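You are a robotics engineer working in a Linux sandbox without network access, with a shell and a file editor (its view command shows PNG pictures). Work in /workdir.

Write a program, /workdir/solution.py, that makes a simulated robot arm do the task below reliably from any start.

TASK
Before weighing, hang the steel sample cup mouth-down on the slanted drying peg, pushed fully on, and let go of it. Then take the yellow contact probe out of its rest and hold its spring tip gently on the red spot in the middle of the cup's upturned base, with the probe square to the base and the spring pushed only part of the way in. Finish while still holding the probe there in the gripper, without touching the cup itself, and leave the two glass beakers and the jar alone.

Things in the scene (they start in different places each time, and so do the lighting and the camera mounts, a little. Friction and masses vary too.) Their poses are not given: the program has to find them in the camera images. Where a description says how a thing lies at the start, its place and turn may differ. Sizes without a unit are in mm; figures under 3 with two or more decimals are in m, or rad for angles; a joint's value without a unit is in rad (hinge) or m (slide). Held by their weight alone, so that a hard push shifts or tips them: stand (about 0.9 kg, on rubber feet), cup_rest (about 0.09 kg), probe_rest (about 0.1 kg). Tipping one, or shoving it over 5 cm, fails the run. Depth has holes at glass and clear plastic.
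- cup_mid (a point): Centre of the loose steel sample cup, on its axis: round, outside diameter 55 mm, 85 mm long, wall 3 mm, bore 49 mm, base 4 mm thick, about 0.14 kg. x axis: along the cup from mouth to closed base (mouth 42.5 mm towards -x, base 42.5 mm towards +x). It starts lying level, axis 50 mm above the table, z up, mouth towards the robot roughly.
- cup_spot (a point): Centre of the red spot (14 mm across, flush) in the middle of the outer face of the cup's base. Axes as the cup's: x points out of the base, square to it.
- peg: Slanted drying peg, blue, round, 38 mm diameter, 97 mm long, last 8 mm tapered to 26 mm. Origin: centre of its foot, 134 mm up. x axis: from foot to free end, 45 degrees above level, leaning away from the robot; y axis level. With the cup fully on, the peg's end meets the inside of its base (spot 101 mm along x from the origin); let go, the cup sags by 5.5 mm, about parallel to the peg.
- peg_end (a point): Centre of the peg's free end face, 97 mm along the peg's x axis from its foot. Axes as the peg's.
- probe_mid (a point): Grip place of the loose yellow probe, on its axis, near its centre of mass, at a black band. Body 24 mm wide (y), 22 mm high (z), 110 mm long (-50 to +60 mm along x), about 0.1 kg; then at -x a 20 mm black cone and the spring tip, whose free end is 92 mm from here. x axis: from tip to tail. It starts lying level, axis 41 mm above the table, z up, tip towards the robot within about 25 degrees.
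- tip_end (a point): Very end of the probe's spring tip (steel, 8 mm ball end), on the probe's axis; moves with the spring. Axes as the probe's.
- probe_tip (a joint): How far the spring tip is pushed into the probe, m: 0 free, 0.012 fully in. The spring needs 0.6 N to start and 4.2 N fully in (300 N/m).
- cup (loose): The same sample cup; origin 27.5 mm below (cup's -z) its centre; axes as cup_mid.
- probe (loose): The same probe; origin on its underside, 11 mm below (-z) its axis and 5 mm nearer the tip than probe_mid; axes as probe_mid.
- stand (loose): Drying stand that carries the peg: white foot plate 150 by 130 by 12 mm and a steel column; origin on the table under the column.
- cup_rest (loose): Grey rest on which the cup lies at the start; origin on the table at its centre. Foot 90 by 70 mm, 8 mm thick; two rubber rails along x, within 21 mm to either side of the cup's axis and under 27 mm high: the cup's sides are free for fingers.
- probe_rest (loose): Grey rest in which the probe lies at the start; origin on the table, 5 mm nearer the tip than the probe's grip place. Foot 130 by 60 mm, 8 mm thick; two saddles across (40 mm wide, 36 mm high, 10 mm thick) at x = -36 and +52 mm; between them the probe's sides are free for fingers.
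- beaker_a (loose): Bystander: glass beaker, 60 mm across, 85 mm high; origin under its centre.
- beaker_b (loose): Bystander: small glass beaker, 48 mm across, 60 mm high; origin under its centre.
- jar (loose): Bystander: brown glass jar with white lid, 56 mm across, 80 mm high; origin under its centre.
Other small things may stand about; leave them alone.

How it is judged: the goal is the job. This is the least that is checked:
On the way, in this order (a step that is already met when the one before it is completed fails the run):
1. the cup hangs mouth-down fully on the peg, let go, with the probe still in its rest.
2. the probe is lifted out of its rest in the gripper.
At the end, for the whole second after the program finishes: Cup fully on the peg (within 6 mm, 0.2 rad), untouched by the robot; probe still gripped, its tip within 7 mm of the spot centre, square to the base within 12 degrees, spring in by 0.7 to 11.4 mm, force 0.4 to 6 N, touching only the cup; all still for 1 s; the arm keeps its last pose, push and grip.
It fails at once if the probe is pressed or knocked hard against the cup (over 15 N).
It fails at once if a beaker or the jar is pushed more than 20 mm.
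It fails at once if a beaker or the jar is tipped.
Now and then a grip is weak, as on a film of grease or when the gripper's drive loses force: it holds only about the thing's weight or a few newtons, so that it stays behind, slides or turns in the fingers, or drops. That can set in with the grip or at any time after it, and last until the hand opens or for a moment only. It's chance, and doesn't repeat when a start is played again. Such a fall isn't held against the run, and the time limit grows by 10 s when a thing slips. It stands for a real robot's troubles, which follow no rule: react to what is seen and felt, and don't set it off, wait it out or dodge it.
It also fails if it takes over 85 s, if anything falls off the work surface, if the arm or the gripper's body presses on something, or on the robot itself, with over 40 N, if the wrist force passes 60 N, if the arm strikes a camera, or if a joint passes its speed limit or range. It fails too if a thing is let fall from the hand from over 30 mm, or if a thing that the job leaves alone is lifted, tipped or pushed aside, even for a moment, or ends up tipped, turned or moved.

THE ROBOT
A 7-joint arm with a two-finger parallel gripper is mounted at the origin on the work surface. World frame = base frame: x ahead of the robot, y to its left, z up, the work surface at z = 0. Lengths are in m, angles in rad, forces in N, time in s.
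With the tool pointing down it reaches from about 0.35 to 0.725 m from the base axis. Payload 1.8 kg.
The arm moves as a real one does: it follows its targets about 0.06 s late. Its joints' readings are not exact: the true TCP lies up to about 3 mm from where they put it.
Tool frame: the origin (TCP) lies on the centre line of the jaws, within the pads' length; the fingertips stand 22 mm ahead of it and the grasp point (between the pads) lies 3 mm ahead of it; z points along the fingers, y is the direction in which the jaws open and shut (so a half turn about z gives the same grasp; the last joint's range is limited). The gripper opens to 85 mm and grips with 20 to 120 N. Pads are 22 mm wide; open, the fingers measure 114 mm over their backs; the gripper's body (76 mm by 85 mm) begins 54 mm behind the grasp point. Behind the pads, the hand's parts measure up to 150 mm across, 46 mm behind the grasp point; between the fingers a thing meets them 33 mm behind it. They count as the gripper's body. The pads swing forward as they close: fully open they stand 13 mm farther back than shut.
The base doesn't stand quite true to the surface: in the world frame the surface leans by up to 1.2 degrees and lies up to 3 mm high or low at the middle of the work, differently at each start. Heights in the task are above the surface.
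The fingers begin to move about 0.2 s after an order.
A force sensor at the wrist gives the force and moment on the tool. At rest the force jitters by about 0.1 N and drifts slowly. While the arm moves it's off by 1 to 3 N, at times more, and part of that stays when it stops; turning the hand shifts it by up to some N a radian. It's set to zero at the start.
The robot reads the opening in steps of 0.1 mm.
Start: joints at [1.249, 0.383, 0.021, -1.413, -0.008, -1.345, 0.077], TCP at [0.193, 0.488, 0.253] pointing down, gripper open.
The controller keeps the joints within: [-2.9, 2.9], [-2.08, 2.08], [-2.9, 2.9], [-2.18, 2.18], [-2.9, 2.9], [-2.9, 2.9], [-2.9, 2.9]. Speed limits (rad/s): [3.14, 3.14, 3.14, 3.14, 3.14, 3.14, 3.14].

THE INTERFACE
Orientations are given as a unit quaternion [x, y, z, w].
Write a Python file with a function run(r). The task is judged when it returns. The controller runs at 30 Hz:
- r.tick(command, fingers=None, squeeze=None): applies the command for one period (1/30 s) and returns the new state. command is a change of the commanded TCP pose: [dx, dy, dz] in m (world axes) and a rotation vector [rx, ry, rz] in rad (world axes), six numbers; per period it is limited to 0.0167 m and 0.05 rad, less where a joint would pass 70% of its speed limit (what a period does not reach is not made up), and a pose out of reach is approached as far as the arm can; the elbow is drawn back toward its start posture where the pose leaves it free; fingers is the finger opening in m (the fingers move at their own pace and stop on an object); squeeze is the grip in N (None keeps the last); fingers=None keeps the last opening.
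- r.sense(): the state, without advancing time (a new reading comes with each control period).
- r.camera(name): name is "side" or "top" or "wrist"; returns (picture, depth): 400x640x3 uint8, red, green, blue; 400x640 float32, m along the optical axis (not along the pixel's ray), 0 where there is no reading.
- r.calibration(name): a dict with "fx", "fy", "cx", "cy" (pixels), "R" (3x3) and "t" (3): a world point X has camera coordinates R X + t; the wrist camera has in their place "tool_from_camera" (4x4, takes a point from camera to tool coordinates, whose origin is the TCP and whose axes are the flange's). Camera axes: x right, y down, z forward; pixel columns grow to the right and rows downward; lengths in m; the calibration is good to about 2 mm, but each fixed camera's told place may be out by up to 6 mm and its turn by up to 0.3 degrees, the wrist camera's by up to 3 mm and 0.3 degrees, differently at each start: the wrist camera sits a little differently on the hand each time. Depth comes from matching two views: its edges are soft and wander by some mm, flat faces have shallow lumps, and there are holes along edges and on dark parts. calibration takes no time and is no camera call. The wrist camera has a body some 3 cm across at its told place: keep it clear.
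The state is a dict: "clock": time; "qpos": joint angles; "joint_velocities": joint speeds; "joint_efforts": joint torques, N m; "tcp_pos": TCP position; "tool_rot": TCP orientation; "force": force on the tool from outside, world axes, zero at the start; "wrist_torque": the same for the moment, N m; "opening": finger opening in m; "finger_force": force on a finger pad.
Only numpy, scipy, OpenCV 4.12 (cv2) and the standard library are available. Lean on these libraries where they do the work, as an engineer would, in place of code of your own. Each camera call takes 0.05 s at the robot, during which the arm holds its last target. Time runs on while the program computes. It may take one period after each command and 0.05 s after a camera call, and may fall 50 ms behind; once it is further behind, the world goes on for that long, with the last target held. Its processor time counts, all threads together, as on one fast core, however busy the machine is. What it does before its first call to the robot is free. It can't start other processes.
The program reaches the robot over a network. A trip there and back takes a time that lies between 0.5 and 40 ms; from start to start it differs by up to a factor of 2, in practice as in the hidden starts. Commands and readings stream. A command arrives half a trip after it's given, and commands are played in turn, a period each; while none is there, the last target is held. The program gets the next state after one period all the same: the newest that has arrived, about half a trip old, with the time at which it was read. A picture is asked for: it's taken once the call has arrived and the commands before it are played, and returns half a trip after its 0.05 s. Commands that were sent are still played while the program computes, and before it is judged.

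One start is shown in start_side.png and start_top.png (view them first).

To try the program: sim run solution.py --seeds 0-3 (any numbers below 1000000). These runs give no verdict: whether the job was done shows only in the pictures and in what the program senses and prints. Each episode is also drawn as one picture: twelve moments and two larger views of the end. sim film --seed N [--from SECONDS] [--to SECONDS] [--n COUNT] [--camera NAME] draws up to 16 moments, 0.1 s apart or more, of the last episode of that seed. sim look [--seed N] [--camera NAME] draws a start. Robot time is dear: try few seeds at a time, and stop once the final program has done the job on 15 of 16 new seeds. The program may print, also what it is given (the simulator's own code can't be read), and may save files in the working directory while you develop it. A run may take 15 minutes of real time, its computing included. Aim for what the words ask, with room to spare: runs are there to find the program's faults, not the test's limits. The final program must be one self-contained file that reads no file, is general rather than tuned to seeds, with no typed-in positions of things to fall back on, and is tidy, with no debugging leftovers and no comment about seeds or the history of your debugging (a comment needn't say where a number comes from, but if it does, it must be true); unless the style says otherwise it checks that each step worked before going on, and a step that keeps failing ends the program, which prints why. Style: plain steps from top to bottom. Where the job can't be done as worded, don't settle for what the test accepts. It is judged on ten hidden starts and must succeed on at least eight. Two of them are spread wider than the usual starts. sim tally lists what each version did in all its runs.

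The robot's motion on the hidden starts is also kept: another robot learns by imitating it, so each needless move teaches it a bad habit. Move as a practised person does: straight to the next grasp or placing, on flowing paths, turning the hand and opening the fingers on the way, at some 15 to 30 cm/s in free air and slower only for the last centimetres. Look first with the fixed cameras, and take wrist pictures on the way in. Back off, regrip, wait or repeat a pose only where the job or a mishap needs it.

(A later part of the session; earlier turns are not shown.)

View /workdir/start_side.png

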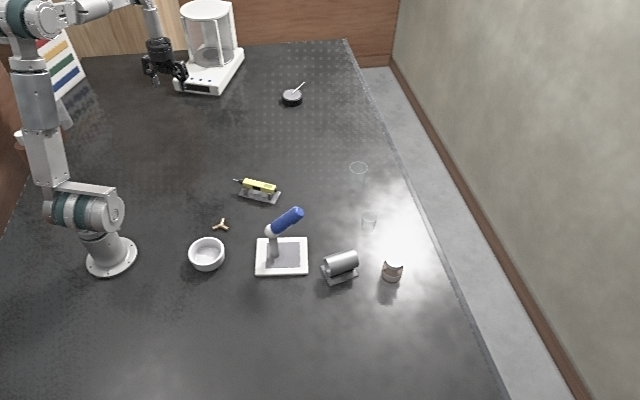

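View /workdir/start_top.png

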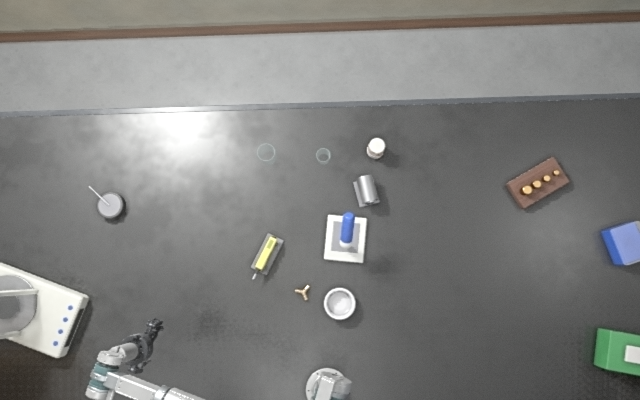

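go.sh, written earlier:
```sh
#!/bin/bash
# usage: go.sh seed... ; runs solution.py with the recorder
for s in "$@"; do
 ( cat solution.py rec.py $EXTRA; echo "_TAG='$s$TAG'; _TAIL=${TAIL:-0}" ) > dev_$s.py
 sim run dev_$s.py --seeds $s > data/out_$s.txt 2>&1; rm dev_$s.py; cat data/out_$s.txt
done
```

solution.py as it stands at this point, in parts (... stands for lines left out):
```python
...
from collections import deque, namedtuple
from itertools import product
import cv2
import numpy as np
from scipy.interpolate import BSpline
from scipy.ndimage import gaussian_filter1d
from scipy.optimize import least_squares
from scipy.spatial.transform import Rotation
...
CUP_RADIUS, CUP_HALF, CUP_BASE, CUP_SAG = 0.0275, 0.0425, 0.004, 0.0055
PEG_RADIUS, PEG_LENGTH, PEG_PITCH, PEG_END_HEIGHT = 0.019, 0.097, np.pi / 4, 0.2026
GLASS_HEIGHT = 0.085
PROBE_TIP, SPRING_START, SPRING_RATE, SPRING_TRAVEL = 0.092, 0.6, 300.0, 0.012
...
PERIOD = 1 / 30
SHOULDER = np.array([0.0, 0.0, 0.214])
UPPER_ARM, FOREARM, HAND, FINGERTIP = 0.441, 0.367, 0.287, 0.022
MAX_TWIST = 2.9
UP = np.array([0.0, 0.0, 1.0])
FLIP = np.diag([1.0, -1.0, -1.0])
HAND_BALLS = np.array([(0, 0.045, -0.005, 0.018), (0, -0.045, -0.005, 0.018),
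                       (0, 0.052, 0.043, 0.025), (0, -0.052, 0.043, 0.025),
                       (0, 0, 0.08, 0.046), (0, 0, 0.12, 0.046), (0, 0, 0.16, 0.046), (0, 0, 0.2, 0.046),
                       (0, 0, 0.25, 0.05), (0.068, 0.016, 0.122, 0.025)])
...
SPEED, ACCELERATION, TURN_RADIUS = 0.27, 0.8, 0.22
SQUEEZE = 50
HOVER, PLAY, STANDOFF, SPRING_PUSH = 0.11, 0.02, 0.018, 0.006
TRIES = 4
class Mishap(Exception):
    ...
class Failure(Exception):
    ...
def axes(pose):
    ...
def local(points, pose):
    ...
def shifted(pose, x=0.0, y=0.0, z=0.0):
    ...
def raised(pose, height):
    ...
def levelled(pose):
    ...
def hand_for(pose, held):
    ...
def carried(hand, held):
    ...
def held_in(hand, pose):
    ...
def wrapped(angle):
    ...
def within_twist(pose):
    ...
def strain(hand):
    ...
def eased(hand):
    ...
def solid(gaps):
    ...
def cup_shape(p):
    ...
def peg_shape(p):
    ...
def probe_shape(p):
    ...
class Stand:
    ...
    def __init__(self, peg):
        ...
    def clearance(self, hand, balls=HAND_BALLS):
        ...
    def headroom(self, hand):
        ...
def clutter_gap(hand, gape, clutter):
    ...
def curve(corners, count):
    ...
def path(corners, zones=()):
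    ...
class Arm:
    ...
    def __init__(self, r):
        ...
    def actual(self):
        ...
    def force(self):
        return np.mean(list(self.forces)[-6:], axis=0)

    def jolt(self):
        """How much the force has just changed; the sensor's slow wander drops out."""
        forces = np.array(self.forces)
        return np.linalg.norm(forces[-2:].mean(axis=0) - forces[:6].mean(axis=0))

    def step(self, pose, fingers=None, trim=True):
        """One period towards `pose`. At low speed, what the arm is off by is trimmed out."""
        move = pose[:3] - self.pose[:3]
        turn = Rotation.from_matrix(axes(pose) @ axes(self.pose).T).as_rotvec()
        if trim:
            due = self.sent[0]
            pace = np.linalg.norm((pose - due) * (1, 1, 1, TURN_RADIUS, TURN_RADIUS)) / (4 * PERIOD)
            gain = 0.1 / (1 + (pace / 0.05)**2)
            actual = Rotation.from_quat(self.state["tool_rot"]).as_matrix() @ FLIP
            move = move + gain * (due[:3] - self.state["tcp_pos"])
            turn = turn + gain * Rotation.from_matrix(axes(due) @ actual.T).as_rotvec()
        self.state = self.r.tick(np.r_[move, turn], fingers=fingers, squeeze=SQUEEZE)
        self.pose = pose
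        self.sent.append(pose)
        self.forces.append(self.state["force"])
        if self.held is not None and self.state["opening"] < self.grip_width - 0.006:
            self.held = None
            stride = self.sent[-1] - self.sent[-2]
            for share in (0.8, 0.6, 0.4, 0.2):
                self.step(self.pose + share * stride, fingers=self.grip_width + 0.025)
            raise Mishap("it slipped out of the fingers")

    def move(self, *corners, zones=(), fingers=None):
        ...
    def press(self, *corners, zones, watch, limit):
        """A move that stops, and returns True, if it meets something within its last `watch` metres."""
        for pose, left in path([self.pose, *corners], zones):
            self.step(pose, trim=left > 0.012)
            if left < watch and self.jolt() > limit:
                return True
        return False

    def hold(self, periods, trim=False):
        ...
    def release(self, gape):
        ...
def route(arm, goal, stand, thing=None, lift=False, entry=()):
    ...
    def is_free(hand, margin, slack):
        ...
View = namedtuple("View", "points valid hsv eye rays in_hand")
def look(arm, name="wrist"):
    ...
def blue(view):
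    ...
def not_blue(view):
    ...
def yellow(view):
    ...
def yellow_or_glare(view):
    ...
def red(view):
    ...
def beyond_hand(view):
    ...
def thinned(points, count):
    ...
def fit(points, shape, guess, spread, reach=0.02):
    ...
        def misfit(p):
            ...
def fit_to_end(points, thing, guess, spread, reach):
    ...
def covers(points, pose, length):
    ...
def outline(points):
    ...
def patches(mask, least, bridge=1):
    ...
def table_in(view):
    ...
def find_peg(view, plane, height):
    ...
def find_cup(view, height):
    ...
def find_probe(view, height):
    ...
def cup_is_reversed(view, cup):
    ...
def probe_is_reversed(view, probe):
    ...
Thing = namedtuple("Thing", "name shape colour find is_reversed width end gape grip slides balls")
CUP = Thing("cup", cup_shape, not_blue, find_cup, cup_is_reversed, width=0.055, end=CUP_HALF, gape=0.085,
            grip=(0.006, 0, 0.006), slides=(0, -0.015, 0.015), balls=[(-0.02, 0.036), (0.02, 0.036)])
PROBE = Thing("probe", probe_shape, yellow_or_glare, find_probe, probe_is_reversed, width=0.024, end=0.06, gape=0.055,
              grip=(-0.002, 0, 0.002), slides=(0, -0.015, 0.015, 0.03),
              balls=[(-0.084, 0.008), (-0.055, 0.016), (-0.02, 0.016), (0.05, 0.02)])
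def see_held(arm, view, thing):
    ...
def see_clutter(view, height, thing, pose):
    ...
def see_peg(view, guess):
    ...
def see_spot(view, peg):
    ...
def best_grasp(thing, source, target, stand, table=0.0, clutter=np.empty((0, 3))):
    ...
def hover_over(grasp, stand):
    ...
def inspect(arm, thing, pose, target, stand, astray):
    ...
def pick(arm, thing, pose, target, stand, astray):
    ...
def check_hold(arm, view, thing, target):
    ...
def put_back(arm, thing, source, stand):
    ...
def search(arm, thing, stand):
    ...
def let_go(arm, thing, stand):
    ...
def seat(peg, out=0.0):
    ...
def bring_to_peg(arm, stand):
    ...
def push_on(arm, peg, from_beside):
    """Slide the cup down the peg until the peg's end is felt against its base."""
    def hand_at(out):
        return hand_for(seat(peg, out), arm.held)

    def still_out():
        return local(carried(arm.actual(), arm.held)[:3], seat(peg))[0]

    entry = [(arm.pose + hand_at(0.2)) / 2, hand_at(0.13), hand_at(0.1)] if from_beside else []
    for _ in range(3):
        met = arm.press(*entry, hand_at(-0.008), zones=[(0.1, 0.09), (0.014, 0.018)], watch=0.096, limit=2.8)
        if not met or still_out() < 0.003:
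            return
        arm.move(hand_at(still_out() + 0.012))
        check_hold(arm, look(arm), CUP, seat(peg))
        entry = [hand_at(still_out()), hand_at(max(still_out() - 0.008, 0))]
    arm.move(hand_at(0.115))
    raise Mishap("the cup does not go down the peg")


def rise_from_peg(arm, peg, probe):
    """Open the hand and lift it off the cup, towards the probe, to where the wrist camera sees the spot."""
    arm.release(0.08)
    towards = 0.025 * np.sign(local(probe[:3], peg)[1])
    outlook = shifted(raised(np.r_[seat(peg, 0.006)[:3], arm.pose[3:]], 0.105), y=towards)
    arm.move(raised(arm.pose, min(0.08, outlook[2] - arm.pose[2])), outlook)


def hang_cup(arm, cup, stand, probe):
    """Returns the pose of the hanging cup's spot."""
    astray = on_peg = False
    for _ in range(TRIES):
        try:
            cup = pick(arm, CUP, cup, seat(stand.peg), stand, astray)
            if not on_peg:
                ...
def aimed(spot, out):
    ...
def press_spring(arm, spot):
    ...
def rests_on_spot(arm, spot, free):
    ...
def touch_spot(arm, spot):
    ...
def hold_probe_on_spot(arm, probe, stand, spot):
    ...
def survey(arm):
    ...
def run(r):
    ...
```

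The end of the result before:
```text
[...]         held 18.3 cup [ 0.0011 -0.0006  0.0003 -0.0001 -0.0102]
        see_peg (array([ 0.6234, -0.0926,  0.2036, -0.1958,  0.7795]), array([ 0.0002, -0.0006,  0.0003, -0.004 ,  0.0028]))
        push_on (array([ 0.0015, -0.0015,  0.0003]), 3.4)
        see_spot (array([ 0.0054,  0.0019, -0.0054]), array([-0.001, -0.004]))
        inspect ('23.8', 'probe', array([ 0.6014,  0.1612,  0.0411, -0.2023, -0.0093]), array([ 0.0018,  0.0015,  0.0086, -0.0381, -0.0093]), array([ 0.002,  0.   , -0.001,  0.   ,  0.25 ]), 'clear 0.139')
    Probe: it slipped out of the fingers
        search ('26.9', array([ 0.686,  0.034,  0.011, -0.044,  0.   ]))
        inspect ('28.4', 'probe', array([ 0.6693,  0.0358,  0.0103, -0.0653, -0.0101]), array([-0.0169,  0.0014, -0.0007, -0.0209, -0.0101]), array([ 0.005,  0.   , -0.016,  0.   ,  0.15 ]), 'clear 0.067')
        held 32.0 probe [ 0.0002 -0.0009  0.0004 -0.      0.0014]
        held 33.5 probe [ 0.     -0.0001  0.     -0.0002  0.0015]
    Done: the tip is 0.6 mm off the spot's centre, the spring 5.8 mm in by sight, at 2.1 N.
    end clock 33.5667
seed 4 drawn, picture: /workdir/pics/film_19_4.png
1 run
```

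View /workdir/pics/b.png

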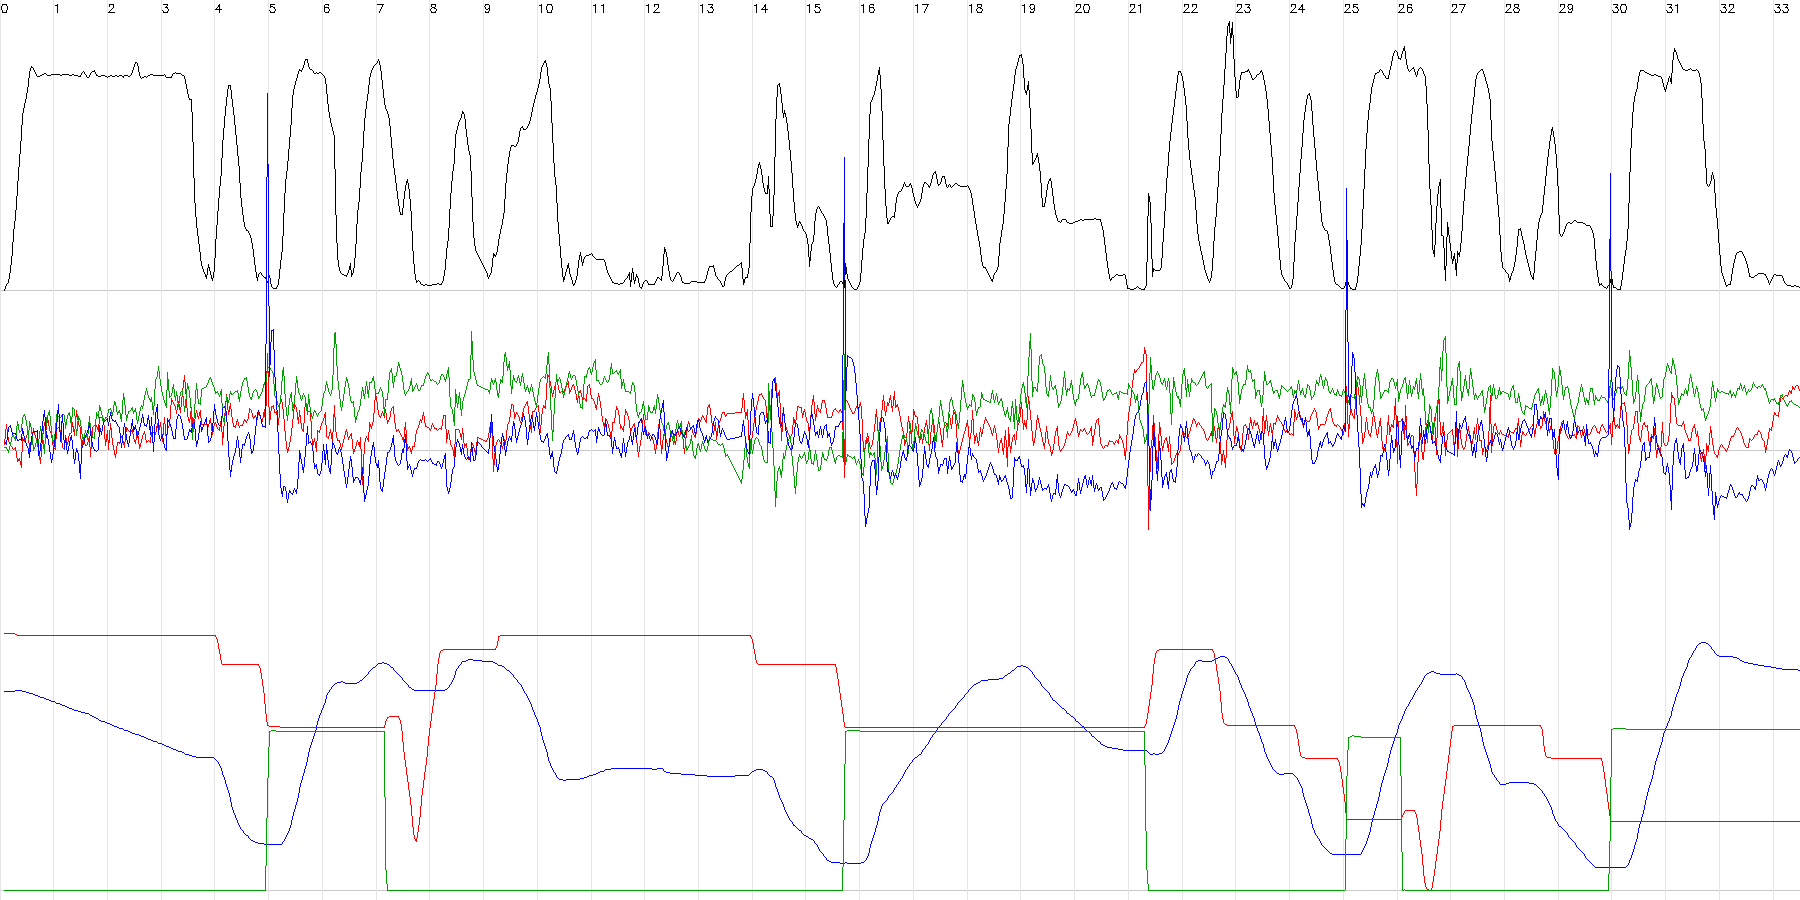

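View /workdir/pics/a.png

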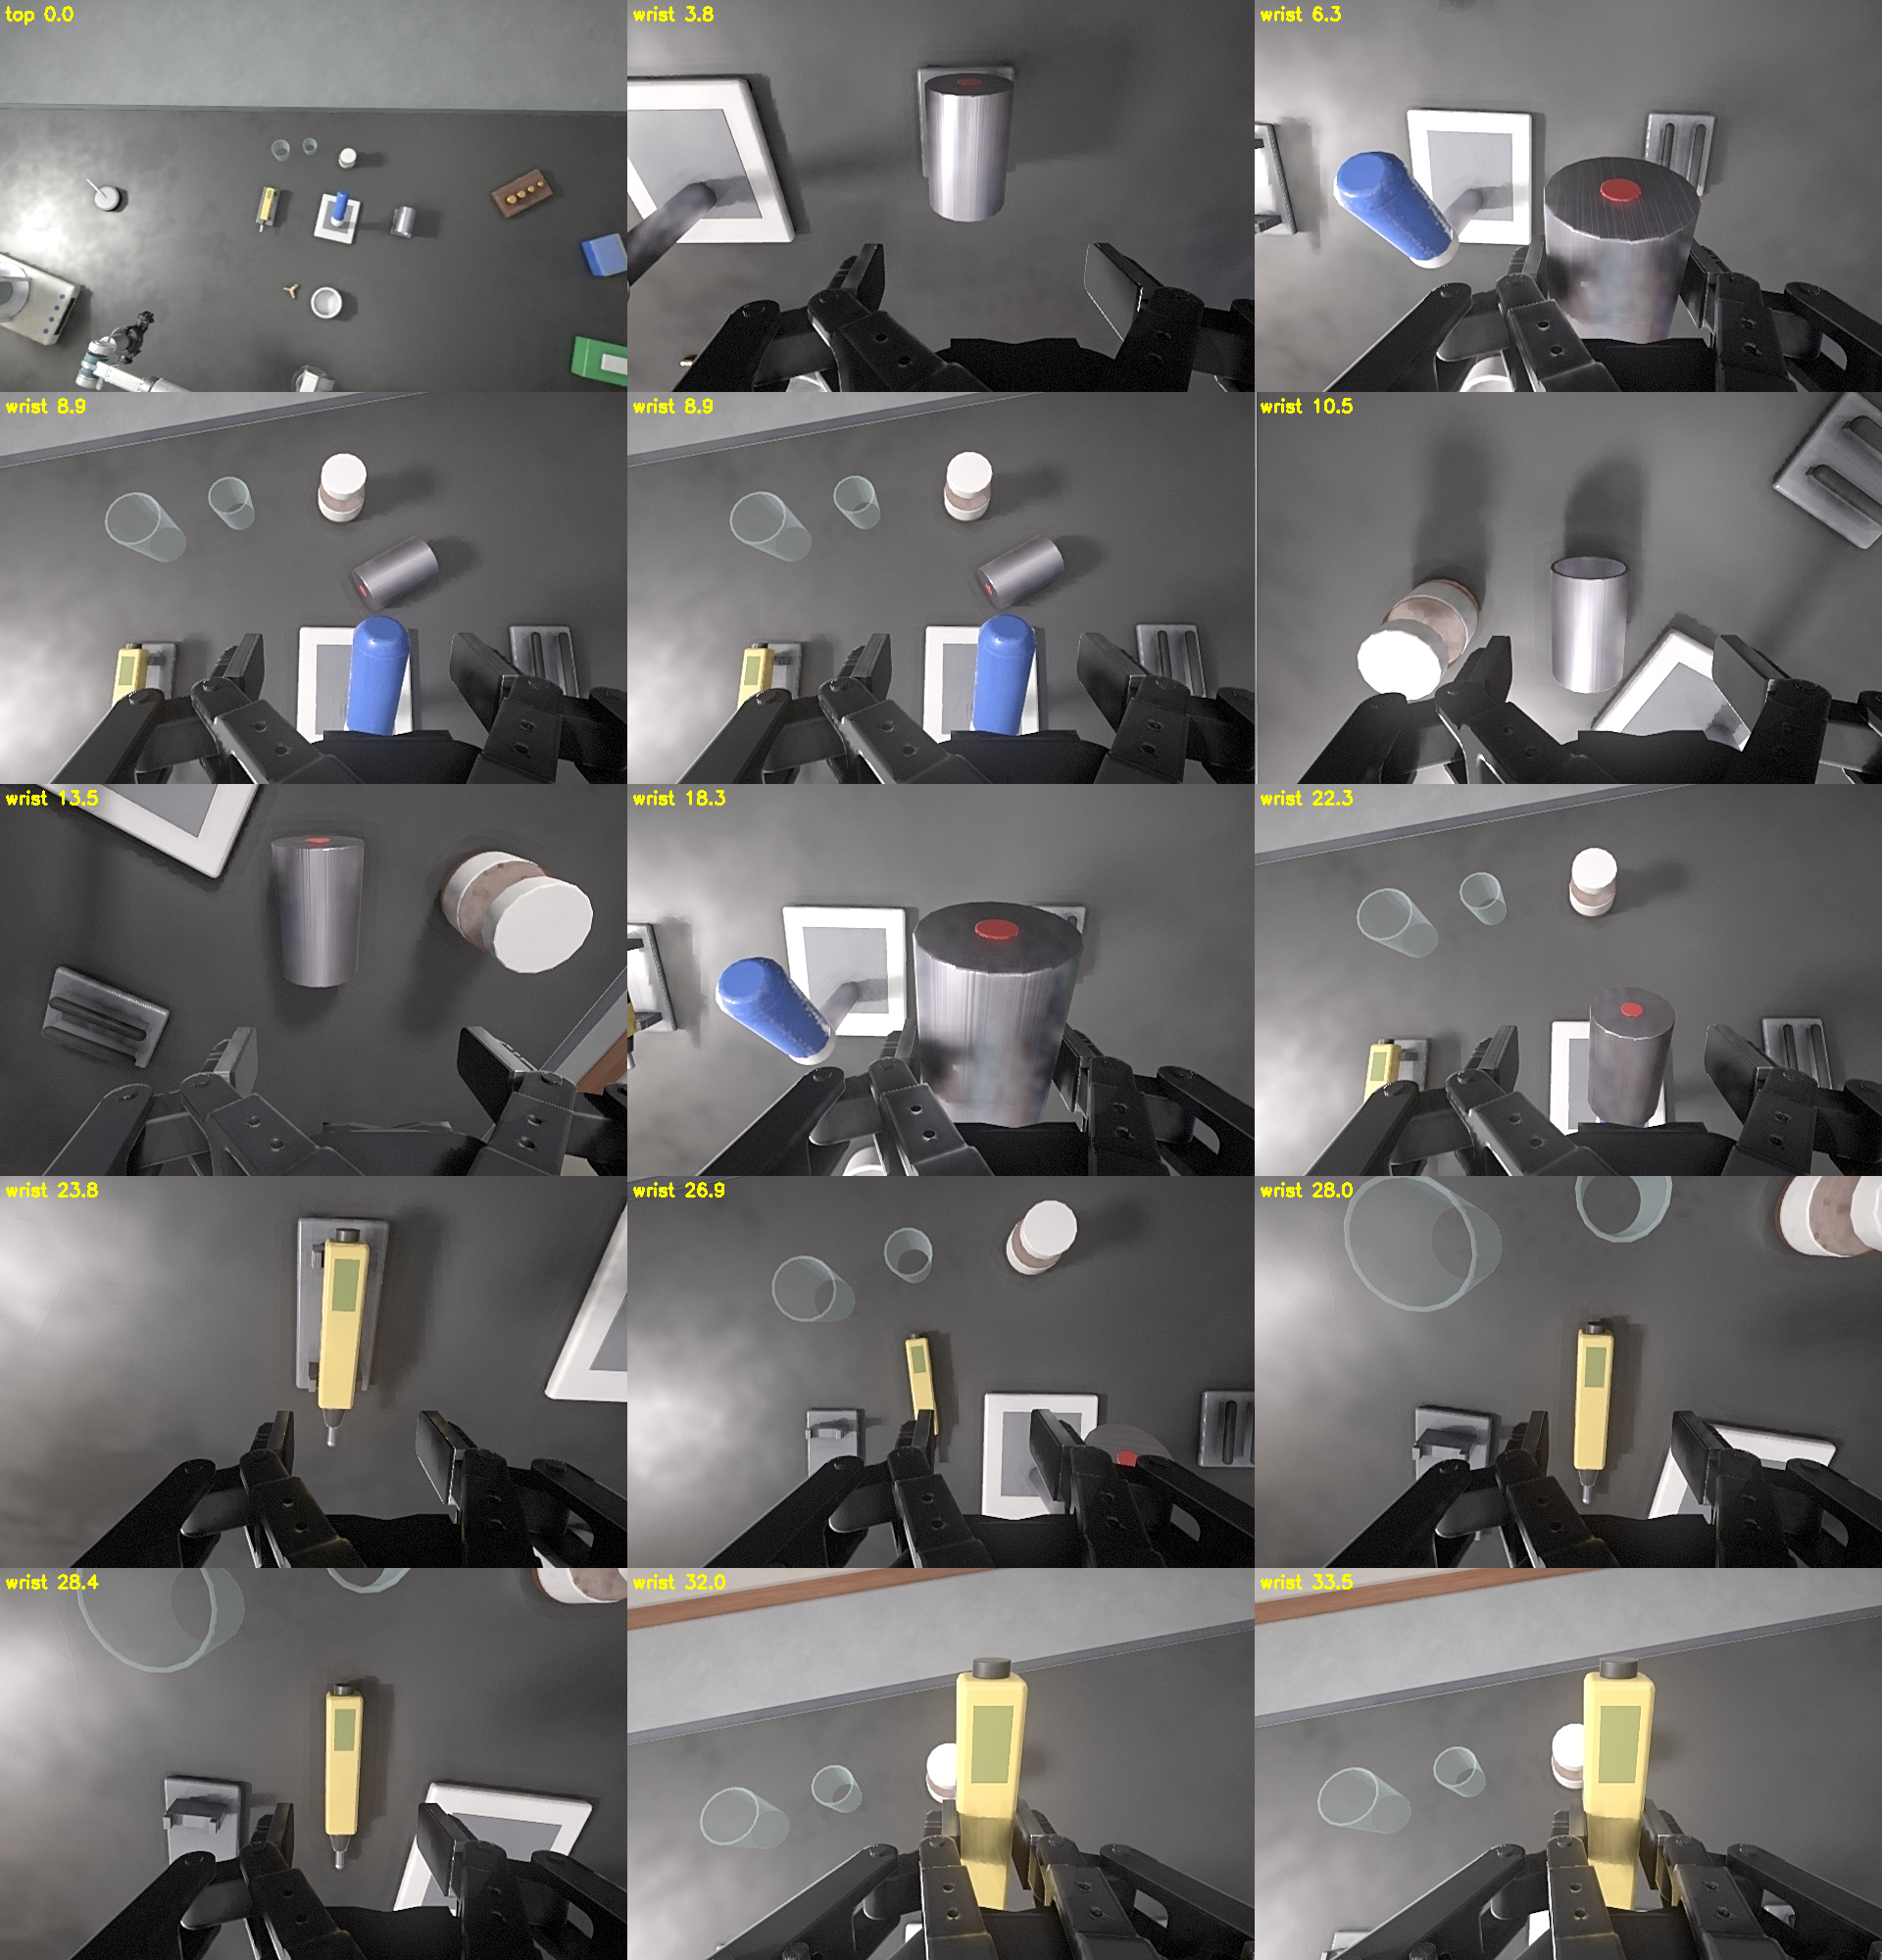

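```bash
cd /workdir; python3 - <<'E'
exec(open('ed.py').read())
rep('''        if self.held is not None and self.state["opening"] < self.grip_width - 0.006:
''','''        if self.held is not None and self.is_empty():
''')
rep('''    def step(self, pose''','''    def is_empty(self):
        """Whether the fingers have closed past the thing they held."""
        opening, force = self.state["opening"], self.state["finger_force"]
        return opening < 0.012 or (opening < self.grip_width - 0.008 and force < 1)

    def step(self, pose''')
save()
E
inj(){ (cat trace.py inj.py; echo "_INJ=$2") > x.py; TAG=i EXTRA=x.py ./go.sh $1; }
inj 6 "[(1,50,1,.0002),(2,30,1,.0002),(2,85,1,.0002)]"; inj 7 "[(1,75,1,.0002),(2,95,2,.0002)]"
```

```text
seed 6: ran (16.77 s)
  peaks (forces smoothed over 0.04 s; joint_speed as a share of its limit): {'wrist_N': 8.32, 'joint_speed': 0.41}
  printed:
        survey [array([0.563, 0.261, 0.052, 0.239, 0.   ]), array([ 0.571,  0.069,  0.205, -0.036,  0.785]), array([ 0.498, -0.184,  0.042,  0.084,  0.   ])]
        inspect ('2.2', 'cup', array([ 0.5633,  0.2661,  0.0543,  0.2693, -0.0107]), array([ 0.0007,  0.0046,  0.0025,  0.0305, -0.0107]), array([-0.004,  0.   , -0.008,  0.   ,  0.3  ]), 'clear 0.129')
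        held 4.7 cup [ 0.0003 -0.0015 -0.0003 -0.      0.0008]
        see_peg (array([ 0.5797,  0.0717,  0.2078, -0.0556,  0.7743]), array([ 0.0086,  0.0024,  0.0025, -0.0198, -0.0111]))
        push_on (array([-0.0008,  0.0004, -0.0002]), 2.9)
        see_spot (array([ 0.0034,  0.0008, -0.0035]), array([ 0.005, -0.004]))
        inspect ('10.4', 'probe', array([ 0.5002, -0.1821,  0.0466,  0.0628, -0.0142]), array([ 0.0019,  0.0019,  0.0044, -0.0215, -0.0142]), array([ 0.002,  0.   , -0.001,  0.   ,  0.25 ]), 'clear 0.151')
        held 13.9 probe [ 0.     -0.0016 -0.0001 -0.0001 -0.0016]
        held 15.4 probe [ 0.0001 -0.0001  0.      0.     -0.0003]
    Done: the tip is 1.7 mm off the spot's centre, the spring 5.6 mm in by sight, at 2.2 N.
    end clock 15.4583
seed 6 drawn, picture: /workdir/pics/film_20_6.png
1 run
seed 7: ran (30.72 s, 0.07 s of it while the program computed)
  peaks (forces smoothed over 0.04 s; joint_speed as a share of its limit): {'wrist_N': 6.61, 'joint_speed': 0.38}
  printed:
        survey [array([ 0.479, -0.281,  0.04 , -0.254,  0.   ]), array([ 0.6  , -0.01 ,  0.201, -0.134,  0.785]), array([ 0.582,  0.18 ,  0.04 , -0.596,  0.   ])]
        inspect ('3.6', 'cup', array([ 0.4787, -0.2794,  0.0452, -0.2368,  0.0036]), array([0.0001, 0.0012, 0.0053, 0.0169, 0.0036]), array([-0.004,  0.   , -0.008,  0.   ,  0.3  ]), 'clear 0.189')
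        held 6.3 cup [-0.      0.0003 -0.      0.0002 -0.0035]
        see_peg (array([ 0.6062, -0.0074,  0.2044, -0.14  ,  0.7914]), array([ 0.0065,  0.0027,  0.0031, -0.0061,  0.006 ]))
        held 9.5 cup [-0.0019 -0.0001 -0.0027  0.0003 -0.0372]
        held 9.8 cup [-0.0001  0.      0.      0.     -0.0063]
        held 10.3 cup [ 0.0001  0.0001 -0.0001  0.0002  0.0008]
    Cup: the cup does not go down the peg
        search ('15.4', array([ 0.486, -0.281,  0.045, -0.235,  0.   ]))
        inspect ('16.0', 'cup', array([ 0.4787, -0.2806,  0.0453, -0.2355,  0.0086]), array([-0.0072, -0.    ,  0.0005, -0.0004,  0.0086]), array([-0.004,  0.   , -0.008,  0.   ,  0.3  ]), 'clear 0.194')
        held 19.2 cup [ 0.0001  0.0003  0.0001  0.0003 -0.0073]
        see_peg (array([ 0.6063, -0.0073,  0.2049, -0.1457,  0.7935]), array([ 0.0001,  0.0001,  0.0005, -0.0057,  0.0021]))
        push_on (array([ 0.0012, -0.0008, -0.0001]), 3.0)
        see_spot (array([ 0.0042,  0.0019, -0.0043]), array([0.005, 0.004]))
        inspect ('24.5', 'probe', array([ 0.5838,  0.1856,  0.0462, -0.5453,  0.0005]), array([0.0021, 0.006 , 0.0059, 0.0505, 0.0005]), array([ 0.002,  0.   , -0.001,  0.   ,  0.25 ]), 'clear 0.083')
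        held 27.8 probe [ 0.0006  0.0003  0.0002 -0.0001 -0.0013]
        held 29.3 probe [ 0.      0.      0.      0.0002 -0.    ]
    Done: the tip is 0.2 mm off the spot's centre, the spring 5.6 mm in by sight, at 2.1 N.
    end clock 29.3583
seed 7 drawn, picture: /workdir/pics/film_21_7.png
1 run
```

```bash
cd /workdir; python3 show.py 7i 8.7 10.6; python3 show.py 6i; grep -c . /dev/null
```

View /workdir/pics/b.png

```text
8.72 [584.4  -4.8 190.3] [-0.42  0.06 -0.43] [-1.5 -0.3  0.5] [0.18 0.43 0.07] 0.0538 54.2
8.76 [584.   -4.7 190. ] [-0.42  0.06 -0.43] [-1.9 -0.4  0.7] [0.19 0.44 0.09] 0.0538 54.2
8.79 [583.6  -4.6 189.5] [-0.42  0.06 -0.43] [-2.3  0.1  0.7] [0.21 0.44 0.09] 0.0538 54.3
8.82 [583.1  -4.6 189.1] [-0.42  0.06 -0.43] [-2.   0.3  0.4] [0.21 0.43 0.11] 0.0538 54.3
8.86 [582.7  -4.5 188.7] [-0.42  0.06 -0.43] [-2.1  0.3  0.9] [0.23 0.43 0.12] 0.0538 54.3
8.89 [582.3  -4.5 188.2] [-0.42  0.06 -0.43] [-2.1  0.2  0.9] [0.25 0.42 0.13] 0.0538 54.3
8.93 [581.9  -4.4 187.8] [-0.42  0.06 -0.43] [-2.9  0.4  1.3] [0.24 0.34 0.12] 0.0538 54.4
8.96 [582.   -4.4 187.8] [-0.42  0.06 -0.43] [-1.5  0.6  2.2] [0.26 0.24 0.16] 0.0538 54.4
8.99 [581.9  -4.4 187.7] [-0.42  0.06 -0.43] [-1.1  0.8  2.5] [0.26 0.12 0.15] 0.0538 54.4
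9.03 [581.9  -4.4 187.7] [-0.42  0.06 -0.43] [-0.6  0.9  2.9] [ 0.26 -0.02  0.15] 0.0538 54.4
9.06 [581.8  -4.4 187.7] [-0.42  0.06 -0.43] [-0.   0.9  3.3] [ 0.26 -0.12  0.17] 0.0538 54.4
9.09 [581.9  -4.4 187.6] [-0.13  0.03 -0.15] [-0.4  0.8  3.7] [ 0.23 -0.15  0.15] 0.0538 54.5
9.12 [581.9  -4.4 187.5] [ 0.09 -0.    0.1 ] [-0.7  0.8  4. ] [ 0.26 -0.13  0.16] 0.0538 54.5
9.16 [581.9  -4.4 187.5] [ 0.58 -0.07  0.6 ] [-0.8  0.9  4.3] [ 0.28 -0.12  0.17] 0.0538 54.6
9.19 [581.8  -4.4 187.5] [ 1.23 -0.16  1.27] [0.8 1.2 4.3] [ 0.29 -0.37  0.2 ] 0.0538 54.5
9.22 [581.7  -4.4 187.7] [ 1.87 -0.26  1.91] [2.7 1.1 2.1] [ 0.26 -0.49  0.22] 0.0538 54.3
9.26 [581.4  -4.9 188.2] [ 2.18 -0.3   2.22] [1.  0.3 0.2] [ 0.22 -0.09  0.15] 0.0538 54.2
9.29 [580.7  -6.1 188.9] [ 2.03 -0.27  2.05] [-1.8 -0.5  1.4] [0.18 0.23 0.11] 0.0538 54.2
9.32 [580.9  -6.2 189.3] [ 1.58 -0.17  1.55] [-3.1  0.6 -1.1] [0.34 0.66 0.15] 0.0538 54.2
9.36 [582.1  -6.2 190.1] [ 1.05 -0.08  0.99] [-3.7  0.3 -1.2] [0.28 0.69 0.13] 0.0538 54.3
9.39 [584.1  -6.5 191.9] [0.6  0.   0.51] [-3.1  1.  -0.3] [0.29 0.61 0.13] 0.0538 54.3
9.43 [586.1  -6.8 193.6] [0.35 0.08 0.22] [-2.6  0.2  0.7] [0.27 0.55 0.14] 0.0538 54.3
9.46 [587.3  -6.9 194.6] [0.25 0.14 0.1 ] [-2.9 -0.   0.9] [0.27 0.55 0.12] 0.0538 54.3
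9.55 [588.4  -6.4 195. ] [0.11 0.16 0.07] [-3.5  0.7  1. ] [0.27 0.61 0.13] 0.0538 54.3
9.58 [588.5  -6.4 195. ] [0.28 0.08 0.29] [-3.6  0.6  1.1] [0.28 0.62 0.12] 0.0538 54.4
9.62 [588.6  -6.3 195. ] [0.5  0.05 0.65] [-4.2  0.9  0.9] [0.3  0.69 0.12] 0.0538 54.4
9.65 [589.2  -6.1 195.3] [ 0.83 -0.01  1.24] [-4.3  0.5  0.7] [0.28 0.7  0.14] 0.0538 54.3
9.68 [590.2  -5.8 195.9] [ 1.09 -0.08  1.77] [-3.8  0.2  0. ] [0.25 0.68 0.1 ] 0.0538 54.3
9.72 [591.6  -5.6 196.9] [ 1.15 -0.12  1.93] [-3.6 -0.  -0.1] [0.22 0.7  0.08] 0.0538 54.3
9.75 [593.1  -5.7 198.2] [ 0.91 -0.11  1.57] [-4.   0.   0.1] [0.22 0.76 0.06] 0.0538 54.3
9.78 [594.6  -6.  199.8] [ 0.51 -0.06  0.94] [-3.2  0.2 -1.5] [0.19 0.7  0.06] 0.0538 54.2
9.82 [596.3  -6.5 201.8] [ 0.13 -0.01  0.39] [-1.1 -0.9 -0.4] [0.15 0.48 0.05] 0.0538 54.1
9.85 [597.2  -7.  203.3] [-0.12  0.03  0.11] [-0.4 -1.2 -0.4] [ 0.07  0.44 -0.  ] 0.0538 54.0
9.95 [597.3  -7.8 204.5] [-0.23  0.08  0.01] [-1.  -1.5 -1. ] [ 0.03  0.5  -0.02] 0.0538 54.0
9.98 [597.4  -7.6 204.8] [-0.07  0.15  0.13] [-0.9 -1.4 -1.6] [ 0.06  0.53 -0.02] 0.0538 54.0
10.02 [597.5  -7.3 205.3] [0.23 0.08 0.43] [-1.  -0.9 -1.2] [ 0.06  0.52 -0.02] 0.0538 54.0
10.05 [597.5  -7.  205.7] [ 0.75 -0.03  0.91] [-0.8 -1.  -1.1] [ 0.07  0.49 -0.  ] 0.0538 54.0
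10.08 [597.5  -6.9 205.9] [ 1.34 -0.15  1.46] [-0.8 -0.9 -1.2] [ 0.08  0.5  -0.  ] 0.0538 54.0
10.12 [597.1  -7.1 205.8] [ 1.75 -0.23  1.84] [-1.5 -1.5 -1.7] [ 0.02  0.56 -0.02] 0.0538 54.0
10.15 [597.   -7.1 206.1] [ 1.75 -0.22  1.82] [-2.4 -1.1 -3.2] [ 0.08  0.68 -0.01] 0.0538 54.0
10.18 [598.2  -7.4 207.9] [ 1.36 -0.17  1.4 ] [-2.7 -1.4 -2.8] [ 0.06  0.65 -0.01] 0.0538 54.0
10.22 [600.4  -7.7 210.7] [ 0.82 -0.08  0.82] [-1.7 -0.8 -1.4] [ 0.06  0.51 -0.01] 0.0538 54.0
10.25 [602.4  -7.9 213.1] [ 0.34 -0.    0.3 ] [-0.5 -1.3 -0.5] [ 0.02  0.41 -0.03] 0.0538 54.0
10.28 [603.5  -7.8 214.5] [ 0.08  0.05 -0.01] [-0.5 -1.3 -0.3] [ 0.02  0.42 -0.02] 0.0538 54.0
10.38 [603.6  -6.6 214.6] [0.14 0.03 0.02] [-1.6 -1.4 -1.4] [ 0.07  0.54 -0.01] 0.0538 54.0
10.42 [603.6  -6.5 214.7] [ 0.5  -0.13  0.37] [-1.5 -1.2 -1.4] [ 0.06  0.55 -0.  ] 0.0538 54.0
10.45 [603.8  -6.5 215. ] [ 1.03 -0.22  0.92] [-1.5 -1.1 -1.7] [ 0.06  0.57 -0.  ] 0.0538 54.0
10.48 [604.4  -6.5 215.7] [ 1.6  -0.29  1.53] [-2.  -1.2 -1.7] [ 0.08  0.59 -0.01] 0.0538 54.0
10.52 [605.6  -6.8 216.8] [ 2.18 -0.35  2.16] [-1.8 -1.2 -1.8] [ 0.07  0.59 -0.01] 0.0538 54.0
10.55 [607.3  -7.  218.4] [ 2.77 -0.42  2.79] [-2.  -1.6 -1.5] [ 0.07  0.6  -0.01] 0.0538 54.0
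10.58 [609.7  -7.4 220.5] [ 3.38 -0.49  3.43] [-1.8 -1.1 -1.5] [ 0.05  0.59 -0.02] 0.0538 54.0
0
```

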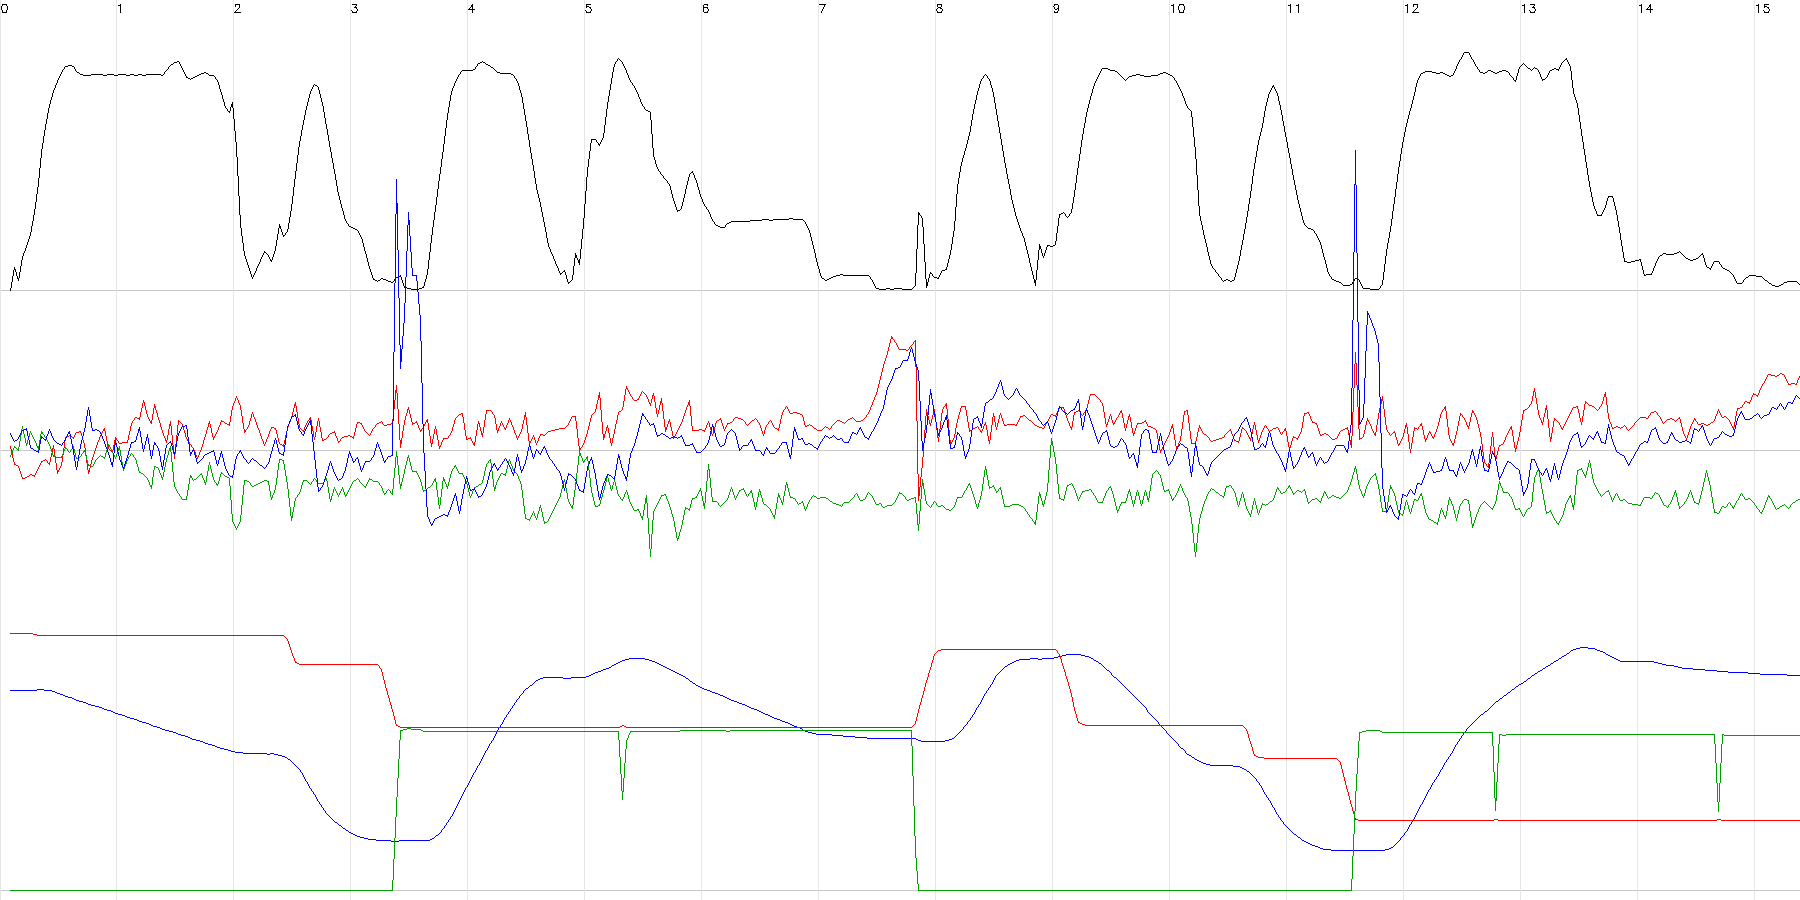

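```bash
cd /workdir; python3 - <<'E'
exec(open('ed.py').read())
between('''    entry = [(arm.pose + hand_at(0.2))''','def rise_from_peg','''    entry = [(arm.pose + hand_at(0.2)) / 2, hand_at(0.13), hand_at(0.1)] if from_beside else []
    try:
        for limit in (2.8, 4.5, 4.5):
            met = arm.press(*entry, hand_at(-0.008), zones=[(0.1, 0.09), (0.014, 0.018)], watch=0.096, limit=limit)
            if met and still_out() < 0.003:
                return
            see_held(arm, look(arm), CUP)
            if still_out() < 0.003:
                return
            caught_on_end = still_out() > 0.06
            arm.move(hand_at(0.1 if caught_on_end else still_out() + 0.003))
            arm.hold(6, trim=True)
            entry = []
        if caught_on_end:
            raise Mishap("it does not go over the peg's end")
    except Mishap:
        if arm.held is not None:
            arm.move(hand_at(0.115))
        raise


''')
rep('''        for pose, left in path([self.pose, *corners], zones):
            self.step(pose, trim=left > 0.012)''','''        self.forces.extend([self.force()] * 6)
        for pose, left in path([self.pose, *corners], zones):
            self.step(pose, trim=left > 0.012)''')
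save()
E
inj(){ (cat trace.py inj.py; echo "_INJ=$2") > x.py; TAG=i EXTRA=x.py ./go.sh $1; }
inj 7 "[(1,60,2,.0008),(2,30,2,.0008),(2,92,2,.0008)]"; EXTRA=trace.py ./go.sh 10 11 12 13 | grep -v survey
```

```text
seed 7: ran (17.84 s)
  peaks (forces smoothed over 0.04 s; joint_speed as a share of its limit): {'wrist_N': 5.3, 'joint_speed': 0.36}
  printed:
        survey [array([ 0.479, -0.281,  0.04 , -0.254,  0.   ]), array([ 0.6  , -0.01 ,  0.201, -0.134,  0.785]), array([ 0.582,  0.18 ,  0.04 , -0.596,  0.   ])]
        inspect ('3.6', 'cup', array([ 0.4787, -0.2794,  0.0452, -0.2368,  0.0036]), array([0.0001, 0.0012, 0.0053, 0.0169, 0.0036]), array([-0.004,  0.   , -0.008,  0.   ,  0.3  ]), 'clear 0.189')
        held 6.3 cup [-0.      0.0003 -0.      0.0002 -0.0035]
        see_peg (array([ 0.6062, -0.0074,  0.2044, -0.14  ,  0.7914]), array([ 0.0065,  0.0027,  0.0031, -0.0061,  0.006 ]))
        push_on (array([ 0.0006, -0.0011, -0.0001]), 3.1)
        see_spot (array([ 0.0046,  0.0016, -0.0038]), array([-0.004,  0.004]))
        inspect ('11.7', 'probe', array([ 0.5839,  0.1857,  0.0462, -0.5505, -0.0002]), array([ 0.0022,  0.0061,  0.0058,  0.0453, -0.0002]), array([ 0.002,  0.   , -0.001,  0.   ,  0.25 ]), 'clear 0.084')
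        held 15.0 probe [ 0.0005  0.0001  0.0003  0.0001 -0.0009]
        held 16.5 probe [-0.0001 -0.0001 -0.0001  0.0001  0.0026]
    Done: the tip is 0.3 mm off the spot's centre, the spring 5.8 mm in by sight, at 2.2 N.
    end clock 16.5417
seed 7 drawn, picture: /workdir/pics/film_22_7.png
1 run
seed 10: ran (18.42 s, 0.05 s of it while the program computed)
  peaks (forces smoothed over 0.04 s; joint_speed as a share of its limit): {'wrist_N': 3.19, 'joint_speed': 0.35}
  printed:
        inspect ('3.6', 'cup', array([ 0.4584, -0.296 ,  0.049 , -0.1925, -0.012 ]), array([-0.001 , -0.0027, -0.0016,  0.0451, -0.012 ]), array([-0.004,  0.   , -0.008,  0.   ,  0.3  ]), 'clear 0.161')
        held 6.2 cup [-0.0001  0.0013  0.0001 -0.0003  0.0007]
        see_peg (array([ 0.5722, -0.0576,  0.2034, -0.1732,  0.7745]), array([ 0.0086,  0.0004, -0.0021,  0.0314, -0.0109]))
        push_on (array([-0.0001, -0.0013, -0.0002]), 3.0)
        see_spot (array([ 0.0047,  0.0004, -0.0054]), array([-0.002, -0.   ]))
        inspect ('11.8', 'probe', array([ 0.4657,  0.1946,  0.0454, -0.0179, -0.0091]), array([-0.0015,  0.0015,  0.0002,  0.0889, -0.0091]), array([ 0.002,  0.   , -0.001,  0.   ,  0.25 ]), 'clear 0.132')
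        held 15.5 probe [-0.0003  0.0008 -0.0004 -0.     -0.0026]
        held 17.0 probe [-0.0001  0.0003 -0.      0.0001  0.0002]
    Done: the tip is 0.2 mm off the spot's centre, the spring 6.1 mm in by sight, at 2.2 N.
    end clock 17.075
seed 10 drawn, picture: /workdir/pics/film_23_10.png
1 run
seed 11: ran (16.74 s)
  peaks (forces smoothed over 0.04 s; joint_speed as a share of its limit): {'wrist_N': 6.61, 'joint_speed': 0.45}
  printed:
        inspect ('2.3', 'cup', array([ 0.5833,  0.195 ,  0.0454, -0.3912,  0.0116]), array([0.0066, 0.0022, 0.0064, 0.0667, 0.0116]), array([-0.004,  0.   , -0.008,  0.   ,  0.35 ]), 'clear 0.193')
        held 5.0 cup [ 0.0066 -0.0019 -0.0107  0.0005 -0.0082]
        see_peg (array([ 0.5673, -0.0973,  0.2022, -0.219 ,  0.7967]), array([0.0121, 0.002 , 0.0087, 0.0654, 0.0113]))
        push_on (array([-0.0016,  0.0005, -0.0003]), 2.8)
        see_spot (array([ 0.0027,  0.0004, -0.0063]), array([0.007, 0.004]))
        inspect ('10.6', 'probe', array([ 0.4833, -0.2507,  0.0404,  0.1482,  0.0066]), array([ 0.0102, -0.0012,  0.0096,  0.0127,  0.0066]), array([ 0.002,  0.   , -0.001,  0.   ,  0.25 ]), 'clear 0.065')
        held 13.9 probe [ 0.0004 -0.0015 -0.0005 -0.0002 -0.004 ]
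        held 15.4 probe [ 0.0001 -0.      0.      0.0001  0.0032]
    Done: the tip is 0.6 mm off the spot's centre, the spring 5.7 mm in by sight, at 1.8 N.
    end clock 15.4417
seed 11 drawn, picture: /workdir/pics/film_24_11.png
1 run
seed 12: ran (18.04 s, 0.06 s of it while the program computed)
  peaks (forces smoothed over 0.04 s; joint_speed as a share of its limit): {'wrist_N': 4.03, 'joint_speed': 0.37}
  printed:
        inspect ('3.2', 'cup', array([ 0.4729, -0.195 ,  0.0524, -0.3846,  0.0197]), array([ 0.0005, -0.0088, -0.0002,  0.0513,  0.0197]), array([-0.004,  0.   , -0.008,  0.   ,  0.3  ]), 'clear 0.092')
        held 5.8 cup [-0.0002 -0.0003 -0.0002 -0.0004 -0.0028]
        see_peg (array([ 0.5694, -0.0357,  0.2071, -0.1452,  0.7996]), array([ 0.0079, -0.0035,  0.0032,  0.0473,  0.0142]))
        push_on (array([-0.0011, -0.0008, -0.0002]), 3.4)
        see_spot (array([ 0.0033,  0.0015, -0.0029]), array([0.   , 0.004]))
        inspect ('11.7', 'probe', array([0.6107, 0.2847, 0.0428, 0.1318, 0.0116]), array([ 0.0029, -0.0011,  0.0055, -0.0229,  0.0116]), array([ 0.002,  0.   , -0.002,  0.   ,  0.15 ]), 'clear 0.231')
        held 15.2 probe [-0.0002 -0.0008 -0.0004  0.0001  0.0017]
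        held 16.6 probe [-0.      0.0001  0.     -0.0001 -0.0003]
    Done: the tip is 0.1 mm off the spot's centre, the spring 5.9 mm in by sight, at 2.3 N.
    end clock 16.6833
seed 12 drawn, picture: /workdir/pics/film_25_12.png
1 run
seed 13: ran (19.02 s)
  peaks (forces smoothed over 0.04 s; joint_speed as a share of its limit): {'wrist_N': 4.55, 'joint_speed': 0.4}
  printed:
        inspect ('3.8', 'cup', array([ 0.5744, -0.3209,  0.0486, -0.357 , -0.0086]), array([-0.0067, -0.0089, -0.003 , -0.0556, -0.0086]), array([-0.004,  0.   , -0.007,  0.   ,  0.25 ]), 'clear 0.190')
        held 6.6 cup [-0.0011 -0.0021 -0.0006  0.     -0.0024]
        see_peg (array([ 0.6472, -0.0587,  0.2028, -0.1159,  0.7836]), array([ 0.0017, -0.0045, -0.0006,  0.0116, -0.0018]))
        push_on (array([-0.0004, -0.0009, -0.0002]), 3.0)
        see_spot (array([ 0.0043, -0.0016, -0.0034]), array([-0.002, -0.006]))
        inspect ('12.4', 'probe', array([ 0.5235,  0.2674,  0.0447,  0.4068, -0.0031]), array([-0.005 , -0.0035,  0.0022,  0.065 , -0.0031]), array([ 0.002,  0.   , -0.001,  0.   ,  0.25 ]), 'clear 0.217')
        held 16.2 probe [-0.0003 -0.0023 -0.0001 -0.0002 -0.0011]
        held 17.6 probe [ 0.0001 -0.0001  0.0001 -0.      0.0006]
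    Done: the tip is 0.5 mm off the spot's centre, the spring 5.7 mm in by sight, at 2.0 N.
    end clock 17.7167
seed 13 drawn, picture: /workdir/pics/film_26_13.png
1 run
```

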